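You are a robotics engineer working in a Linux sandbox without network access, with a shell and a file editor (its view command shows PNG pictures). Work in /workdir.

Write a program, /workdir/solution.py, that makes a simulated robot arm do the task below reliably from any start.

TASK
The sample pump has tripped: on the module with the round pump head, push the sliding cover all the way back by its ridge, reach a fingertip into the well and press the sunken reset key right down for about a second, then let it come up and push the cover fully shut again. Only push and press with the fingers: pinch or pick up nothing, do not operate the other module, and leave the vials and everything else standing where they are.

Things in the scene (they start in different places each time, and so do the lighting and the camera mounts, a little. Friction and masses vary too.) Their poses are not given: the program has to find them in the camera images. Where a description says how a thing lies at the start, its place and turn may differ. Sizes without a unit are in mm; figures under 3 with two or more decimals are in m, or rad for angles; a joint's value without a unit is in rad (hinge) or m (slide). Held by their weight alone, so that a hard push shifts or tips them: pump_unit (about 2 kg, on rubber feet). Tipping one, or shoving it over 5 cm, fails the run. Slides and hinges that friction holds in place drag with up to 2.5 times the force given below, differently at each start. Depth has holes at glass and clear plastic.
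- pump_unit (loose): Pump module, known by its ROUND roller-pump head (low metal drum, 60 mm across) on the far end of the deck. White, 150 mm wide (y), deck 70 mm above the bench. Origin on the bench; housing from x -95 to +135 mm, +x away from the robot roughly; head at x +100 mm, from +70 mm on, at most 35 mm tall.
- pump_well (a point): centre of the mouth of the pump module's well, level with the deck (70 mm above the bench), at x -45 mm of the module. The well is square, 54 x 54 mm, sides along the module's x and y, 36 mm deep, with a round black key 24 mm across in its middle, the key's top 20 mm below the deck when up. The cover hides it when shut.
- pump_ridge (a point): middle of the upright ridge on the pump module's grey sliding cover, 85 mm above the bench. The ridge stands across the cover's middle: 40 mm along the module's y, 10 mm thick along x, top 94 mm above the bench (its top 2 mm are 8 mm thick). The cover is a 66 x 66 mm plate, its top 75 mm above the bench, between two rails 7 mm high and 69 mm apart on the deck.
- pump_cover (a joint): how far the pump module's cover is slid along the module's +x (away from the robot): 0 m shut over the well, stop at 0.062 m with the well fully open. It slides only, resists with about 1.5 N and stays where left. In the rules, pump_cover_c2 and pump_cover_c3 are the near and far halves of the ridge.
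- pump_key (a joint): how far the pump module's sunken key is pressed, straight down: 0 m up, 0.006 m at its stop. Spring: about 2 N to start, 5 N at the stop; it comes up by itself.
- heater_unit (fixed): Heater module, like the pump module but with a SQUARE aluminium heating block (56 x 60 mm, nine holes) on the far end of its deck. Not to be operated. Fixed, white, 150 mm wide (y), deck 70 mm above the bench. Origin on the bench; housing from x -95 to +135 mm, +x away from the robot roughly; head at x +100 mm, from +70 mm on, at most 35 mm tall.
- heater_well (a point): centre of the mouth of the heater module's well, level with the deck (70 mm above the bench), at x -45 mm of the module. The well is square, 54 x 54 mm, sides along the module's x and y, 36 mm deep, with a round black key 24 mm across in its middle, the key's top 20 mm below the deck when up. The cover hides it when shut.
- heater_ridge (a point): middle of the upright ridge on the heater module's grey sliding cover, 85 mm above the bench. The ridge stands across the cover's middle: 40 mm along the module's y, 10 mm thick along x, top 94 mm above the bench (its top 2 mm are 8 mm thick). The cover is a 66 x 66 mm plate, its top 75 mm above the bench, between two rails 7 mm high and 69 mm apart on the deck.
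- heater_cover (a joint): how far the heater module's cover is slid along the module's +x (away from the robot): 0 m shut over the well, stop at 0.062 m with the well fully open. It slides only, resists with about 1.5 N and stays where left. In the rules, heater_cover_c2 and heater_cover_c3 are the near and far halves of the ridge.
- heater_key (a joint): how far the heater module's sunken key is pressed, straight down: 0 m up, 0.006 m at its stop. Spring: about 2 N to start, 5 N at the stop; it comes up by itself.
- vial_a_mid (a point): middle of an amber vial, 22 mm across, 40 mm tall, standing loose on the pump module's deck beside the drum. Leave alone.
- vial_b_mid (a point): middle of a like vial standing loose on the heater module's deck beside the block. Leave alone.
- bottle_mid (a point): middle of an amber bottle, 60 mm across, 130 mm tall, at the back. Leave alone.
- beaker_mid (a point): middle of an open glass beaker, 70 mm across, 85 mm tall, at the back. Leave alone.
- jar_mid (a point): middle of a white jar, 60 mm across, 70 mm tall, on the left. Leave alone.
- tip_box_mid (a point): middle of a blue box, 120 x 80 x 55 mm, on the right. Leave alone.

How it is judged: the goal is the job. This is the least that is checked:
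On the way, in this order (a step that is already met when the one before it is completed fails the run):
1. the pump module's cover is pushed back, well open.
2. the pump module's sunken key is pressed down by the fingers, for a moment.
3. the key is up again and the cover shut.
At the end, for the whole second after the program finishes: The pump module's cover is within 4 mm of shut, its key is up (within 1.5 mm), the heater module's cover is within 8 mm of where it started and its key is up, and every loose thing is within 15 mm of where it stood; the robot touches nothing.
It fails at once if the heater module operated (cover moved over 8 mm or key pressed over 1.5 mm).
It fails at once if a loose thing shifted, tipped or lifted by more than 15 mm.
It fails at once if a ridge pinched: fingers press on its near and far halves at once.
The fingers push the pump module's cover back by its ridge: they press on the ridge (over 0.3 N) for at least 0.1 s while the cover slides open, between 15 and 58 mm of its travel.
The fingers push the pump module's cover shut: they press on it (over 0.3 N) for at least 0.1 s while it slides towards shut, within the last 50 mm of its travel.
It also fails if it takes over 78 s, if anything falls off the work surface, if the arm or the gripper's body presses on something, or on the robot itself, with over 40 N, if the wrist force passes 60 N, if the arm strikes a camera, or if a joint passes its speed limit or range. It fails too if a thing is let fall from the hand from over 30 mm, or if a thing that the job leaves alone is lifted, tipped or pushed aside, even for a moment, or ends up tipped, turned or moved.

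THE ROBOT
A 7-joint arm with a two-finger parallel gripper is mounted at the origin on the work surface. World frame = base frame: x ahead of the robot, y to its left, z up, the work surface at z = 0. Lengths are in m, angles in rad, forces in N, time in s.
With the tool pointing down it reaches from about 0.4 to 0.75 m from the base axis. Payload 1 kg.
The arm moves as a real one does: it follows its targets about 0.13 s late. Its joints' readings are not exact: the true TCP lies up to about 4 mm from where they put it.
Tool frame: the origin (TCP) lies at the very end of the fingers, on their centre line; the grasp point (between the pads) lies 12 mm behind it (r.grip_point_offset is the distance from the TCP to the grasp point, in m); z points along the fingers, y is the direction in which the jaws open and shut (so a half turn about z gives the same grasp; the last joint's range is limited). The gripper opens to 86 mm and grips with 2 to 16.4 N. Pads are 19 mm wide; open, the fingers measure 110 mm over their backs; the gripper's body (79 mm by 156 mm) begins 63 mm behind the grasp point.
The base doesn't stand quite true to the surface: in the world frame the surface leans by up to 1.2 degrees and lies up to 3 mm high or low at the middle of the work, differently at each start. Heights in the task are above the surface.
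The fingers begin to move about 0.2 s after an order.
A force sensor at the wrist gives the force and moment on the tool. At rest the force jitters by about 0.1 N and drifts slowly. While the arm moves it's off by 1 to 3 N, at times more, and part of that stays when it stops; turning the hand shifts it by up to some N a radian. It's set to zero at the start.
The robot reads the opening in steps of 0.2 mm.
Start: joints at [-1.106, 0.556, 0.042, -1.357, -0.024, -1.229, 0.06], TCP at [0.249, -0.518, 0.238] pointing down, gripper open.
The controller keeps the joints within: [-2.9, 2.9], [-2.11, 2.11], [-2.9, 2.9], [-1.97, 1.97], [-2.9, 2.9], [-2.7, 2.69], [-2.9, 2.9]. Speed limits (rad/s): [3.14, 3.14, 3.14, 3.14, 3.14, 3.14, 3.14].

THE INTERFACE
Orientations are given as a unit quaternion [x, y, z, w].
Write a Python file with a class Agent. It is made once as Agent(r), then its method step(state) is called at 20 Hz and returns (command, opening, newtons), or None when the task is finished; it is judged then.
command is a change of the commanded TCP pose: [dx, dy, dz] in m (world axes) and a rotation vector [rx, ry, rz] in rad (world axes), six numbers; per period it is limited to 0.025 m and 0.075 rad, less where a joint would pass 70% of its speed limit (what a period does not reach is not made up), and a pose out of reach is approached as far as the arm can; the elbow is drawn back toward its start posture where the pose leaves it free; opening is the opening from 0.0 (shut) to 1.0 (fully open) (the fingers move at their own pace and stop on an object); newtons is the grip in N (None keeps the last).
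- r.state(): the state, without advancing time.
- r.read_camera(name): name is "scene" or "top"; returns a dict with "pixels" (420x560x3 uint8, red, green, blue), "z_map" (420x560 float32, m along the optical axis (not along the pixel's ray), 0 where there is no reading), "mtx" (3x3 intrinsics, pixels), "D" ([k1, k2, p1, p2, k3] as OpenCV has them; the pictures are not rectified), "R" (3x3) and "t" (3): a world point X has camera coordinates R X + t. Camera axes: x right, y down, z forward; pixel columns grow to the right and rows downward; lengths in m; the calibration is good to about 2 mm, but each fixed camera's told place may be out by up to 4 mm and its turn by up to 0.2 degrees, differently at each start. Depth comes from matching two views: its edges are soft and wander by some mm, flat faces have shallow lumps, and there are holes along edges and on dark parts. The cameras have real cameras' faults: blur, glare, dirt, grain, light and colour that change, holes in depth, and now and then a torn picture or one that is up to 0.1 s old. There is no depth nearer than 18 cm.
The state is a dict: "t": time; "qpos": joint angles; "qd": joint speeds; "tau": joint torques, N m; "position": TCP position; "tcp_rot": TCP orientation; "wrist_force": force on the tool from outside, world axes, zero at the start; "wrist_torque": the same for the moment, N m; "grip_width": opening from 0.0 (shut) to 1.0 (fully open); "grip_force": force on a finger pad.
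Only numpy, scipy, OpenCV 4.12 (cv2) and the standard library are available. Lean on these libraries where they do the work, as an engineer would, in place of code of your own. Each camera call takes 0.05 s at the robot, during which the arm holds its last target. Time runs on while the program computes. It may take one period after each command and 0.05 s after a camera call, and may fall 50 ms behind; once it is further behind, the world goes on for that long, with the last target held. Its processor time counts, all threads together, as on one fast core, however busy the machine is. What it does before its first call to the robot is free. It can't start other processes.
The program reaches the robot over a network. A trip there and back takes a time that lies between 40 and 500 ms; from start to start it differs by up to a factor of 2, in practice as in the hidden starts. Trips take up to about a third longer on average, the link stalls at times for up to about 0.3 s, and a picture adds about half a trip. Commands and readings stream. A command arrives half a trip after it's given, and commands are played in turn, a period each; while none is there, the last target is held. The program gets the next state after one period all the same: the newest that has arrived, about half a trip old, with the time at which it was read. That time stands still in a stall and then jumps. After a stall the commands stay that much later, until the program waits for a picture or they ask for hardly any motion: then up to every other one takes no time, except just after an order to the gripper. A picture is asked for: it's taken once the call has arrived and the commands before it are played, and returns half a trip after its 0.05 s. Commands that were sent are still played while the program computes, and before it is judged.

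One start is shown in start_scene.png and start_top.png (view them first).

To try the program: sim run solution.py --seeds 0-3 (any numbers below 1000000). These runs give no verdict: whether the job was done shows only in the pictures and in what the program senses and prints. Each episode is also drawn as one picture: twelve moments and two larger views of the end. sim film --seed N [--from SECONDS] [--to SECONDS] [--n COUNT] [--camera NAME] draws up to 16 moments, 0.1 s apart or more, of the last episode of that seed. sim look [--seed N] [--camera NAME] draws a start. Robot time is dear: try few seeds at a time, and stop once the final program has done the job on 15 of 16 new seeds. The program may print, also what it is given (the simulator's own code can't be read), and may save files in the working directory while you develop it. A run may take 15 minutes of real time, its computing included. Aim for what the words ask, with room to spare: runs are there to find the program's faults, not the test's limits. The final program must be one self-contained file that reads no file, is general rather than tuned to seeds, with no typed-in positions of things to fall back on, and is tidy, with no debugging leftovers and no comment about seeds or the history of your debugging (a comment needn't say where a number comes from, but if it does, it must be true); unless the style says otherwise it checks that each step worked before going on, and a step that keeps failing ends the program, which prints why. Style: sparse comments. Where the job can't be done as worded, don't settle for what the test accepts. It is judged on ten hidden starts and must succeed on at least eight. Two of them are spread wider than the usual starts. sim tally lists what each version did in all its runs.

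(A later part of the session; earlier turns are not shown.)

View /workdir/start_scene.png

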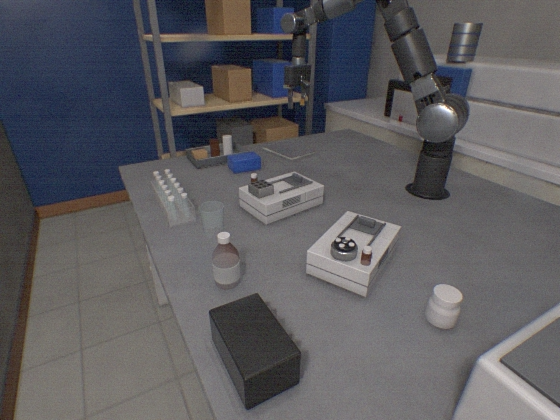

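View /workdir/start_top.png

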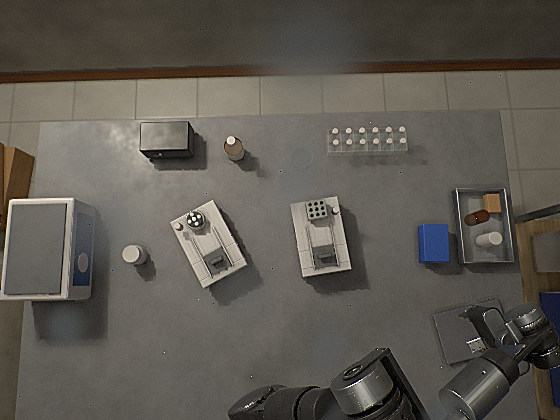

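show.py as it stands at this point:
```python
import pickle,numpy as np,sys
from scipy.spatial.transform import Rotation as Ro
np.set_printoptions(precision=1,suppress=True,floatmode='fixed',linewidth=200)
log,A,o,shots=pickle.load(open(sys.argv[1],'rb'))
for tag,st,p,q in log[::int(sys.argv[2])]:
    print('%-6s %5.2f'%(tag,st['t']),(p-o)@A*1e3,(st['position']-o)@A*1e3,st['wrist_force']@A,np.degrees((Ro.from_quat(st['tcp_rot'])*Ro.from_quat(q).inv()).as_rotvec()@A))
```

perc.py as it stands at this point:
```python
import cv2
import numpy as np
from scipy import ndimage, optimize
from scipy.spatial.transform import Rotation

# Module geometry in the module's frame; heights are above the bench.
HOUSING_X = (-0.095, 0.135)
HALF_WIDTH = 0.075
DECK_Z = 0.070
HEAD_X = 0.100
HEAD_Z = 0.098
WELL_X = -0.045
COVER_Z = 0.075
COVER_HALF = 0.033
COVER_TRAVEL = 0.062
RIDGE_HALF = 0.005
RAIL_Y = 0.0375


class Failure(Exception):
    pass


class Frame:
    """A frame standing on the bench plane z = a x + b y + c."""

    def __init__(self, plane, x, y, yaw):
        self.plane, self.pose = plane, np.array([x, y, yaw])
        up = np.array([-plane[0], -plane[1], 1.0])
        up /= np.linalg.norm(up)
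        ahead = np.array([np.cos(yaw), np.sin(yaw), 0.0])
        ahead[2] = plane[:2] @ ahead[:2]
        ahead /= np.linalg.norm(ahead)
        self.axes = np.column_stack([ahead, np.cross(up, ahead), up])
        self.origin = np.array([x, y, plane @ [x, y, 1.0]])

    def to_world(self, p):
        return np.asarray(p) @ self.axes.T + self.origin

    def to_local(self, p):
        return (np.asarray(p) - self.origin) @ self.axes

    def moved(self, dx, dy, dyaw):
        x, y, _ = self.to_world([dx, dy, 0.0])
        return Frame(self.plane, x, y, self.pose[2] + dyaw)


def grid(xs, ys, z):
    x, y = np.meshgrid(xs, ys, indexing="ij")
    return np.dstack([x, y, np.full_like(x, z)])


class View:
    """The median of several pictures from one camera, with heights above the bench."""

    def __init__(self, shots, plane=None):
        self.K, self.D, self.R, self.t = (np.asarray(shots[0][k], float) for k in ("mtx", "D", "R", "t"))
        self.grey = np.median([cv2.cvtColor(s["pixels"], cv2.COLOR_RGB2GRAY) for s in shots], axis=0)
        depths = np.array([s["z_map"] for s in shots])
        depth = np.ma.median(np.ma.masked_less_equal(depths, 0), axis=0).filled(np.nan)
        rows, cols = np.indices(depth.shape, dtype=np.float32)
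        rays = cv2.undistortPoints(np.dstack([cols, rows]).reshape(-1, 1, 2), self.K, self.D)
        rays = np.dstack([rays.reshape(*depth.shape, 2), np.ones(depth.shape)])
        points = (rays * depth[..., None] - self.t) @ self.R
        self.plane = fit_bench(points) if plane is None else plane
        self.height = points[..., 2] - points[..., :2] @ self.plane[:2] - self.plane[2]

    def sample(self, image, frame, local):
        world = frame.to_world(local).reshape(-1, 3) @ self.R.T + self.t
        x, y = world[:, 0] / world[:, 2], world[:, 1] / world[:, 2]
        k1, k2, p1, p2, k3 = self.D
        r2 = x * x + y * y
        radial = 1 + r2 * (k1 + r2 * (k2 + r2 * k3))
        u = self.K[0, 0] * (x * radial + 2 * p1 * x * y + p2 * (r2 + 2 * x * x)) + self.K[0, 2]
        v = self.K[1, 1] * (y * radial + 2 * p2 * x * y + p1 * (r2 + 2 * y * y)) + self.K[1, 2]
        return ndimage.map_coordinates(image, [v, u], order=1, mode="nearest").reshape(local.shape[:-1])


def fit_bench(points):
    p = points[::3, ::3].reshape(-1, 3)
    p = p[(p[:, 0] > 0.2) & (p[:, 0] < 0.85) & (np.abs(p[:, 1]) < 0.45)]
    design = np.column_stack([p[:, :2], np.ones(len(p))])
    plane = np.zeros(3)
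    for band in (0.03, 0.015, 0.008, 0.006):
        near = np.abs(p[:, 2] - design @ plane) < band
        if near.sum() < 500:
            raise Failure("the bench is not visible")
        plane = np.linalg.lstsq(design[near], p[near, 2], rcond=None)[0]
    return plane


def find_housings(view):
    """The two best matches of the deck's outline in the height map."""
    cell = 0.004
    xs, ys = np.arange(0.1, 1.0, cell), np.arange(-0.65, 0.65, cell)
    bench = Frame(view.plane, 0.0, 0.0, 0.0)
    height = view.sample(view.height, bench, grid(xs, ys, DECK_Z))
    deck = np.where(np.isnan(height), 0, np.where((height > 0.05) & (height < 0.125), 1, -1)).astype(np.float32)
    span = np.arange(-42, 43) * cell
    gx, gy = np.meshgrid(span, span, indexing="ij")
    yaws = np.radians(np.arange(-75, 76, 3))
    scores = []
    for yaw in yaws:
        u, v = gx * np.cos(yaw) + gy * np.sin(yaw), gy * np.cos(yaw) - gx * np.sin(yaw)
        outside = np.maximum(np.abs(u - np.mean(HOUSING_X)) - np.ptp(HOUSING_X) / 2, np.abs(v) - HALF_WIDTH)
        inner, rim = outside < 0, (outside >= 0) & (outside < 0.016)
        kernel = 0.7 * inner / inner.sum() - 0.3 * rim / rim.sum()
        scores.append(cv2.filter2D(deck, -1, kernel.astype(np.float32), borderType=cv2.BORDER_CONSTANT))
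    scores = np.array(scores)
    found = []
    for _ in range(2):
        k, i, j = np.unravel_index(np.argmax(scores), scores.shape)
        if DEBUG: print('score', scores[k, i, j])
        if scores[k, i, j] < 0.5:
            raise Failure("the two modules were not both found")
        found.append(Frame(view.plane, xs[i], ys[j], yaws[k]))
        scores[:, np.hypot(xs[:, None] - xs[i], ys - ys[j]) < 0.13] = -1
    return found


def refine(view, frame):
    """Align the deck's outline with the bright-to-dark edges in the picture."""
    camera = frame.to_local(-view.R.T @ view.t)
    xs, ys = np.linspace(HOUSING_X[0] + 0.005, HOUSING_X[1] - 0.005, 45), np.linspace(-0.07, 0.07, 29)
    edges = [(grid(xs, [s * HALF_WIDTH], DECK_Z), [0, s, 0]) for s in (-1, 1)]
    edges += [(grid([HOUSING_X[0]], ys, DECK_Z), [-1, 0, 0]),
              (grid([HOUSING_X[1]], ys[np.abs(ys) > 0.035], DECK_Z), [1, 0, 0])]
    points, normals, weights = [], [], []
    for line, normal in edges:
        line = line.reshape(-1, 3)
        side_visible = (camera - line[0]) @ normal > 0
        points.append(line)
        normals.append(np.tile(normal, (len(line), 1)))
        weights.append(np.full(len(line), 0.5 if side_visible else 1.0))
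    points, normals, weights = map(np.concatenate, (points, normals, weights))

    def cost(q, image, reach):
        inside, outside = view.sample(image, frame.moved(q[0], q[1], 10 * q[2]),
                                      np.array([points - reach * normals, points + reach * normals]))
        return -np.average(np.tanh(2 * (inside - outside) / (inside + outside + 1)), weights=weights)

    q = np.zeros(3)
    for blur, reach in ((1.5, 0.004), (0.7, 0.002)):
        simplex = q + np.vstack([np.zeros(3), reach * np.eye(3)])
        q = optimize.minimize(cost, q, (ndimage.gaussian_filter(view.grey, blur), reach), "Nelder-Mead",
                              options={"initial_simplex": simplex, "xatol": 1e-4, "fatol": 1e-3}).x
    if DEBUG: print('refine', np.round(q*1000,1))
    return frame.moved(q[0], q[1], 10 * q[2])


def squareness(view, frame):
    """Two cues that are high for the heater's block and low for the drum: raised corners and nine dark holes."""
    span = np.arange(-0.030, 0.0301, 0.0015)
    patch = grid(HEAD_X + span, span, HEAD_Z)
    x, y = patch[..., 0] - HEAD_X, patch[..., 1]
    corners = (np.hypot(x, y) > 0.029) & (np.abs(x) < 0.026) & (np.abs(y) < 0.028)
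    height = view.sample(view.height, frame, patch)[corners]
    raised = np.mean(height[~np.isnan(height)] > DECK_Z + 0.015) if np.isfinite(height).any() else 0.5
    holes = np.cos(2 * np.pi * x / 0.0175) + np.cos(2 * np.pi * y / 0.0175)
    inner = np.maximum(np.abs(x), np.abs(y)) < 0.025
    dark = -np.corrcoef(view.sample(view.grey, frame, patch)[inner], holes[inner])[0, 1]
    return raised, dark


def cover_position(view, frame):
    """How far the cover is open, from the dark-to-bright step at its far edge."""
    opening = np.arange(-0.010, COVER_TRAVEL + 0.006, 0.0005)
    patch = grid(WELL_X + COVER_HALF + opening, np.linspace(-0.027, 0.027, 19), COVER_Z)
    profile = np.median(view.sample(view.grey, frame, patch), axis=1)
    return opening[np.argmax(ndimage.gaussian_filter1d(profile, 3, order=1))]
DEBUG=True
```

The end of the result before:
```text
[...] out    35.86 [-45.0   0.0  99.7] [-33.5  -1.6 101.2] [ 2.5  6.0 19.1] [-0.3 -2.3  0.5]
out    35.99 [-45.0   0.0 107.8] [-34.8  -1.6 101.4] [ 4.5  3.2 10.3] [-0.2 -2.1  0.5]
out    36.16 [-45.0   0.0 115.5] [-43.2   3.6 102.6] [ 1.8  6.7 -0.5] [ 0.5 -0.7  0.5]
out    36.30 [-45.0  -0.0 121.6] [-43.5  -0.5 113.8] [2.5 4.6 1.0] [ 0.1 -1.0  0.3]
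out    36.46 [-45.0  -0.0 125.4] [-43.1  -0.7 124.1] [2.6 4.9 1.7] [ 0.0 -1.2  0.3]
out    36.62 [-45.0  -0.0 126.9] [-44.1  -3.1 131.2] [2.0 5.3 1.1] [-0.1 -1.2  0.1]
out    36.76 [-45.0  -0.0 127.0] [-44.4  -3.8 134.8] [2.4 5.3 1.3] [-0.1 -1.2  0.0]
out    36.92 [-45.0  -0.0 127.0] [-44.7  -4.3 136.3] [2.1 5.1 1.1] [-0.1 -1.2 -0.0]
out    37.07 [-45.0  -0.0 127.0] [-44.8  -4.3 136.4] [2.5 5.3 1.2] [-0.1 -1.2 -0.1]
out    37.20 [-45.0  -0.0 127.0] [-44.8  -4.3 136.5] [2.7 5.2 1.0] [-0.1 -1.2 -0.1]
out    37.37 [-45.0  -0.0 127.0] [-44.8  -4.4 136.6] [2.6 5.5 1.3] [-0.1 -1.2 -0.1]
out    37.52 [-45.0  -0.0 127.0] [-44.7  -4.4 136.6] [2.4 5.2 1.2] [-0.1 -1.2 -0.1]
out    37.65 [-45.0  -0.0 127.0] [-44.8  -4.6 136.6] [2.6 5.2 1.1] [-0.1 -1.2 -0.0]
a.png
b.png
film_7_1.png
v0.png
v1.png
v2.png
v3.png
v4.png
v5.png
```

```bash
cd /workdir; python3 -c "
import pickle,cv2,numpy as np
log,A,o,sh=pickle.load(open('data/exp.pkl','rb'))
cv2.imwrite('pics/b.png',np.hstack([cv2.resize(s['pixels'][130:220,230:320,::-1],None,fx=7,fy=7,interpolation=cv2.INTER_CUBIC) for s in sh]))"
```

View /workdir/pics/b.png

View /workdir/pics/film_7_1.png

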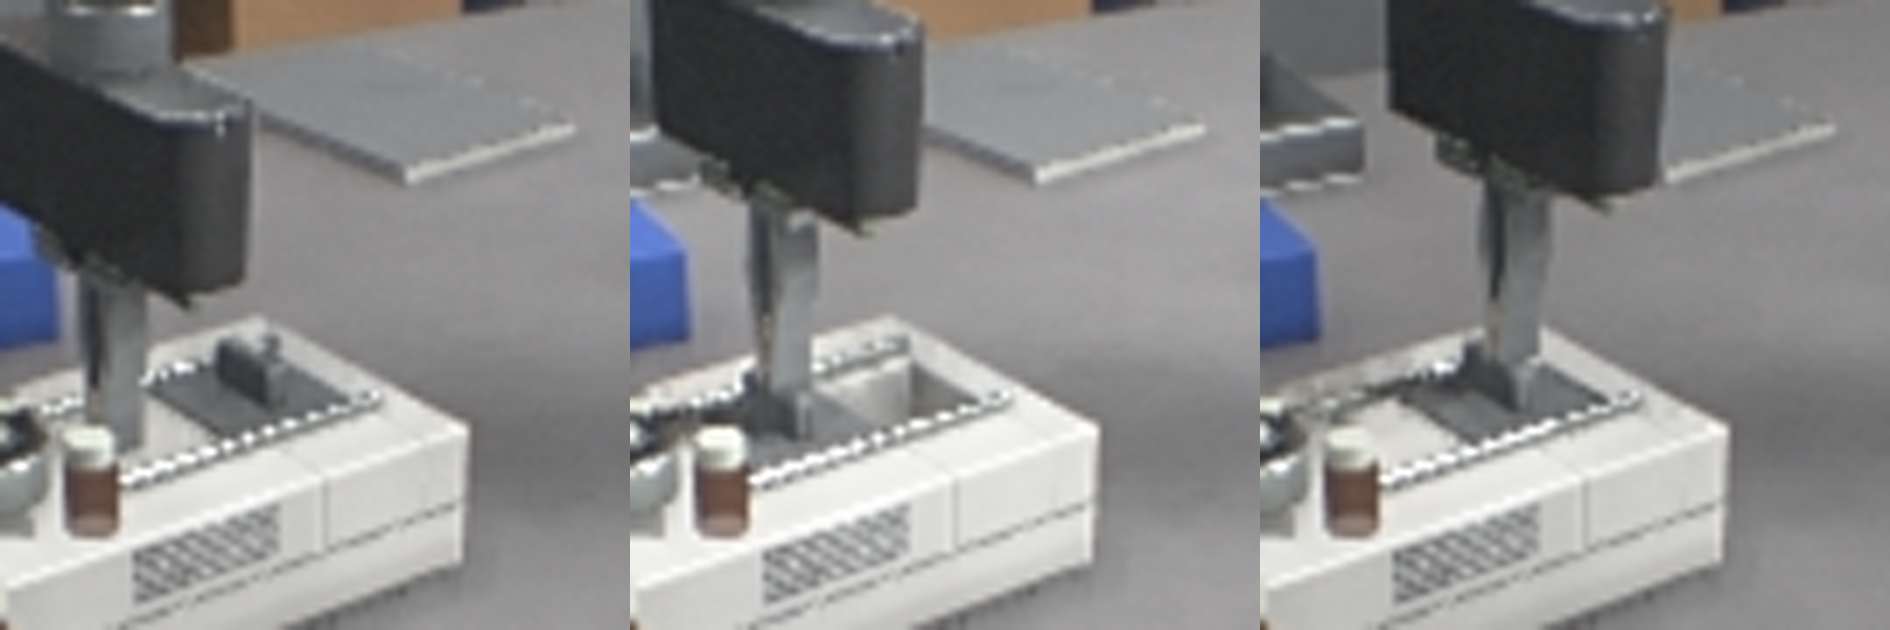

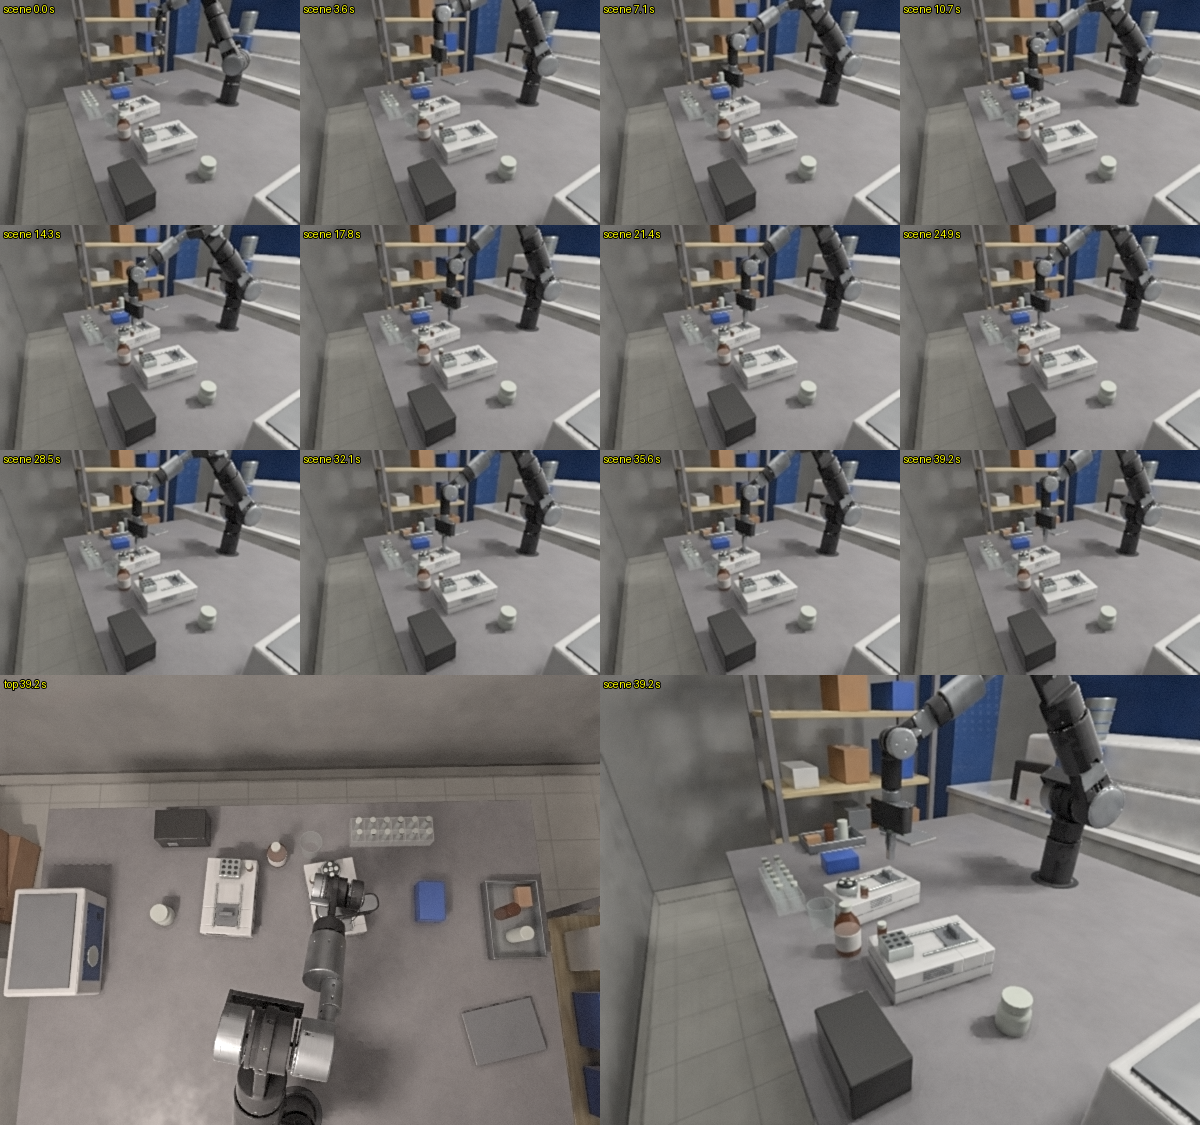

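```bash
cd /workdir; python3 - <<'E'
src=open('perc.py').read()
body=src[src.index('class Failure'):]
body='\n'.join(l for l in body.split('\n') if 'DEBUG' not in l)
head='''"""Reset the sample pump: slide its cover open, press the sunken key, slide the cover shut.

The top camera finds the pump module. The shut fingers then feel for the deck and for
the cover's stop, which takes out most of the error between camera and arm.
"""
from collections import deque

import cv2
import numpy as np
from scipy import ndimage, optimize
from scipy.spatial.transform import Rotation

PERIOD = 0.05
TIME_LIMIT = 76.0
ATTEMPTS = 3

# Module geometry in the module's frame; heights are above the bench.
HOUSING_X = (-0.095, 0.135)
HALF_WIDTH = 0.075
DECK_Z = 0.070
HEAD_X = 0.100
HEAD_NEAR_X = 0.070
HEAD_Z = 0.098
WELL_X = -0.045
KEY_UP_Z = 0.050
KEY_DOWN_Z = 0.044
COVER_Z = 0.075
COVER_HALF = 0.033
COVER_TRAVEL = 0.062

# Fingertip positions in the module's frame.
RIDGE_REACH = 0.005 + 0.0095  # half the ridge plus half a finger
OPEN_STOP_X = WELL_X + COVER_TRAVEL - RIDGE_REACH
SHUT_STOP_X = WELL_X + RIDGE_REACH
PUSH_Z = 0.084
CLEAR_Z = 0.112
TRAVEL_Z = 0.200

SLIDE_SPEED = 0.020
FEEL_SPEED = 0.004
BUMP_FORCE = 4.0
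JAM_FORCE = 7.0
KEY_FORCE = 6.5
KEY_HOLD = 0.5
GRIP_FORCE = 16.0

X, Y, Z = np.eye(3)


'''
tail='''

def find_pump(view):
    modules = [refine(view, frame) for frame in find_housings(view)]
    scores = [sum(squareness(view, frame)) for frame in modules]
    if not abs(scores[0] - scores[1]) > 0.5:
        raise Failure("the pump could not be told from the heater")
    return modules[int(np.argmin(scores))]


class Agent:
    """Runs the job as a generator that yields one command per period."""

    def __init__(self, r):
        self.r = r
        self.states = deque(maxlen=5)
        self.job = self.run()
        self.pump = None
        self.target = None
        self.attitude = None

    def step(self, state):
        self.states.append(state)
        if state["t"] > TIME_LIMIT:
            print("Stopped: out of time")
            return None
        command = next(self.job, None)
        return None if command is None else (command, 0.0, GRIP_FORCE)

    # Sensing

    def tip(self):
        return self.pump.to_local(self.states[-1]["position"])

    def force(self, samples=2):
        return np.mean([s["wrist_force"] for s in list(self.states)[-samples:]], axis=0) @ self.pump.axes

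    def link_stalled(self):
        return self.states[-1]["t"] == self.states[-3]["t"]

    def look(self):
        return View([self.r.read_camera("top") for _ in range(3)])

    # Motion

    def aim(self, position, attitude=None):
        attitude = self.attitude if attitude is None else attitude
        command = np.concatenate([position - self.target, (attitude * self.attitude.inv()).as_rotvec()])
        self.target, self.attitude = position, attitude
        return command

    def adopt_measured_pose(self):
        self.target = np.mean([s["position"] for s in self.states], axis=0)
        self.attitude = Rotation.from_quat(self.states[-1]["tcp_rot"])

    def wait(self, seconds):
        for _ in range(round(seconds / PERIOD)):
            yield np.zeros(6)

    def settle(self):
        yield from self.wait(0.4)
        for _ in range(30):
            spread = np.ptp([s["position"] for s in self.states], axis=0)
            if spread.max() < 0.0006 and self.states[-1]["t"] - self.states[0]["t"] > 2 * PERIOD:
                return
            yield np.zeros(6)

    def glide(self, position, attitude=None, speed=0.08):
        start, facing = self.target, self.attitude
        turn = np.zeros(3) if attitude is None else (attitude * facing.inv()).as_rotvec()
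        seconds = 0.3 + max(np.linalg.norm(position - start) / speed, np.linalg.norm(turn) / 0.6)
        for u in np.linspace(0, 1, round(seconds / PERIOD) + 1)[1:]:
            u = u * u * (3 - 2 * u)
            yield self.aim(start + u * (position - start), Rotation.from_rotvec(u * turn) * facing)

    def move(self, x=None, y=None, z=None, speed=0.08):
        now = self.pump.to_local(self.target)
        goal = [old if new is None else new for old, new in zip(now, (x, y, z))]
        yield from self.glide(self.pump.to_world(goal), speed=speed)

    def advance(self, direction, end, speed, limit, zero):
        """Move along a module axis up to the coordinate `end`, or until resisted with `limit` newtons.

        Returns whether the limit was met, and the resistance felt on the way.
        """
        felt = []
        while True:
            felt.append((zero - self.force()) @ direction)
            if felt[-1] > limit:
                return True, felt
            left = end * direction.sum() - self.pump.to_local(self.target) @ direction
            if left < 1e-6:
                return False, felt
            stride = 0.0 if self.link_stalled() else min(left, speed * PERIOD)
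            yield self.aim(self.target + self.pump.axes @ direction * stride)

    def tare(self):
        yield from self.settle()
        return self.force(5)

    def rise(self):
        if self.pump.to_local(self.target)[2] < CLEAR_Z:
            yield from self.move(z=CLEAR_Z, speed=0.06)

    # The job

    def run(self):
        try:
            yield from self.reset_pump()
            print("Done: key pressed and cover shut")
        except Failure as failure:
            print(f"Stopped: {failure}")
            if self.target is not None:
                yield from self.move(z=TRAVEL_Z)
                yield from self.settle()

    def retry(self, action):
        for attempt in range(ATTEMPTS):
            try:
                return (yield from action(attempt))
            except Failure as failure:
                if attempt == ATTEMPTS - 1:
                    raise
                print(f"Trying again: {failure}")

    def reset_pump(self):
        yield from self.retry(self.locate)
        self.adopt_measured_pose()
        self.home = self.target, self.attitude
        yield from self.approach(self.bare_deck_x)
        yield from self.retry(self.touch_deck)
        yield from self.retry(self.open_cover)
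        yield from self.retry(self.press_key)
        yield from self.retry(self.shut_cover)

    def locate(self, attempt):
        yield from self.wait(0.1)
        view = self.look()
        self.pump = self.seen_pump = find_pump(view)
        self.cover = float(np.clip(cover_position(view, self.pump), 0, COVER_TRAVEL))
        self.bare_deck_x = (WELL_X + self.cover + COVER_HALF + HEAD_NEAR_X) / 2

    def approach(self, x):
        downward = Rotation.from_matrix(self.pump.axes @ np.diag([1, -1, -1]))
        yield from self.glide(self.pump.to_world([x, 0, TRAVEL_Z]), downward, speed=0.25)
        yield from self.move(z=CLEAR_Z + 0.015, speed=0.12)
        yield from self.settle()
        # The arm can sag at the start, so only now does its reading show where its target is.
        self.adopt_measured_pose()
        yield from self.glide(self.pump.to_world([x, 0, CLEAR_Z]), downward)

    def touch_deck(self, attempt):
        yield from self.move(self.bare_deck_x, 0, DECK_Z + 0.020)
        zero = yield from self.tare()
        touched, _ = yield from self.advance(-Z, DECK_Z - 0.018, 2 * FEEL_SPEED, 2.5, zero)
        yield from self.wait(0.2)
        error = self.tip()[2] - DECK_Z
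        real = touched and (self.force() - zero)[2] > 2.0 and error < 0.016
        if real:
            self.pump = self.pump.moved(dz=error)
        yield from self.rise()
        if not real:
            raise Failure("the deck was not felt at the expected height")

    def push_ridge(self, direction, start_x, stop_x, doubt):
        """Come down beside the ridge, push the cover to its stop and return the tip's x there."""
        sign = direction[0]
        yield from self.move(start_x, 0, CLEAR_Z)
        yield from self.move(z=PUSH_Z + 0.016)
        zero = yield from self.tare()
        bumped, _ = yield from self.advance(-Z, PUSH_Z, SLIDE_SPEED, BUMP_FORCE, zero)
        if bumped:
            yield from self.rise()
            raise Failure("the fingers met something on the way down beside the ridge")
        zero = yield from self.tare()
        stopped, felt = yield from self.advance(direction, stop_x - sign * doubt, SLIDE_SPEED, JAM_FORCE, zero)
        if not stopped:
            limit = np.clip(np.median(felt[-10:]) + 2.5, 4.5, JAM_FORCE)
            stopped, _ = yield from self.advance(direction, stop_x + sign * (doubt + 0.008), FEEL_SPEED, limit, zero)
        reached = self.tip()[0]
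        yield from self.move(x=reached - sign * 0.012, speed=0.04)
        if not stopped or abs(reached - stop_x) > doubt:
            yield from self.rise()
            self.cover = float(np.clip(reached + sign * RIDGE_REACH - WELL_X, 0, COVER_TRAVEL)) if stopped else self.cover
            raise Failure("the cover stuck short of its stop" if stopped else "the cover's stop was not felt")
        return reached

    def open_cover(self, attempt):
        start_x = WELL_X + self.cover - RIDGE_REACH - 0.018 - 0.004 * attempt
        reached = yield from self.push_ridge(X, start_x, OPEN_STOP_X, 0.014)
        self.pump = self.pump.moved(dx=reached - OPEN_STOP_X)
        self.cover = COVER_TRAVEL

    def press_key(self, attempt):
        yield from self.move(WELL_X, (0, 0.007, -0.007)[attempt], PUSH_Z)
        zero = yield from self.tare()
        bumped, _ = yield from self.advance(-Z, KEY_UP_Z + 0.002, 0.015, BUMP_FORCE, zero)
        pressed = False
        if not bumped:
            pressed, _ = yield from self.advance(-Z, KEY_DOWN_Z - 0.008, 1.5 * FEEL_SPEED, KEY_FORCE, zero)
            yield from self.wait(KEY_HOLD)
        depth_error = self.tip()[2] - KEY_DOWN_Z
        held = (self.force(5) - zero)[2] > KEY_FORCE - 0.5
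        yield from self.move(z=PUSH_Z + 0.004, speed=0.04)
        if not (pressed and held and abs(depth_error) < 0.003):
            raise Failure(f"the key was not felt at its stop (tip {1000 * depth_error:+.1f} mm from it)")

    def shut_cover(self, attempt):
        if self.tip()[2] > TRAVEL_Z:
            yield from self.approach(WELL_X + self.cover + RIDGE_REACH + 0.012)
        yield from self.rise()
        yield from self.push_ridge(-X, WELL_X + self.cover + RIDGE_REACH + 0.012, SHUT_STOP_X, 0.007)
        yield from self.move(z=TRAVEL_Z, speed=0.12)
        yield from self.glide(*self.home, speed=0.25)
        view = self.look()
        self.cover = cover_position(view, refine(view, self.seen_pump))
        if self.cover > 0.004:
            raise Failure(f"the camera shows the cover {1000 * self.cover:.0f} mm open")
'''
s=head+body.rstrip('\n')+'\n'+tail
s=s.replace('''    def moved(self, dx, dy, dyaw):
        x, y, _ = self.to_world([dx, dy, 0.0])
        return Frame(self.plane, x, y, self.pose[2] + dyaw)''','''    def moved(self, dx=0.0, dy=0.0, dyaw=0.0, dz=0.0):
        x, y, _ = self.to_world([dx, dy, 0.0])
        return Frame(self.plane + dz * Z, x, y, self.yaw + dyaw)''').replace("self.plane, self.pose = plane, np.array([x, y, yaw])","self.plane, self.yaw = plane, yaw")
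s=s.replace("def __init__(self, shots, plane=None)","def __init__(self, shots)").replace("fit_bench(points) if plane is None else plane","fit_bench(points)")
open('solution.py','w').write(s)
E
cat > devtail.py <<'E'

import pickle as _pk, sys as _sys
_Base=Agent
class Agent(_Base):
    def __init__(s,r):
        super().__init__(r); s.log=[]; s.shots=[]; s.views=[]
    def look(s):
        sh=[s.r.read_camera("top") for _ in range(3)]; s.shots.append(sh); return View(sh)
    def step(s,st):
        out=super().step(st)
        g=s.job; names=[]
        while g is not None and getattr(g,'gi_code',None): names.append(g.gi_code.co_name); g=g.gi_yieldfrom
        if s.target is not None:
            s.log.append(('/'.join(n[:7] for n in names if n not in('run','retry','reset_pump','glide')),st,s.target.copy(),s.attitude.as_quat()))
        if out is None:
            p=s.pump; key='%d_%d'%(p.origin[0]*100,p.origin[1]*100)
            print('t',round(st['t'],1),'key',key,'origin',p.origin.round(3),'yaw',round(np.degrees(p.yaw),1),'touch corr',(s.seen_pump.to_local(p.origin)*1e3).round(1),'final cover',round(s.cover*1e3,1))
            _pk.dump((s.log,p.axes,p.origin,s.shots),open('data/r_%s.pkl'%key,'wb'))
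        return out
    def push_ridge(s,d,a,b,c):
        x=yield from super().push_ridge(d,a,b,c); print('stop err',round((x-b)*1e3,1)); return x
E
cat solution.py devtail.py > dev.py; sed -i "s/%-6s/%-24s/" show.py; sim run dev.py --seeds 1; python3 show.py data/r_*.pkl 3
```

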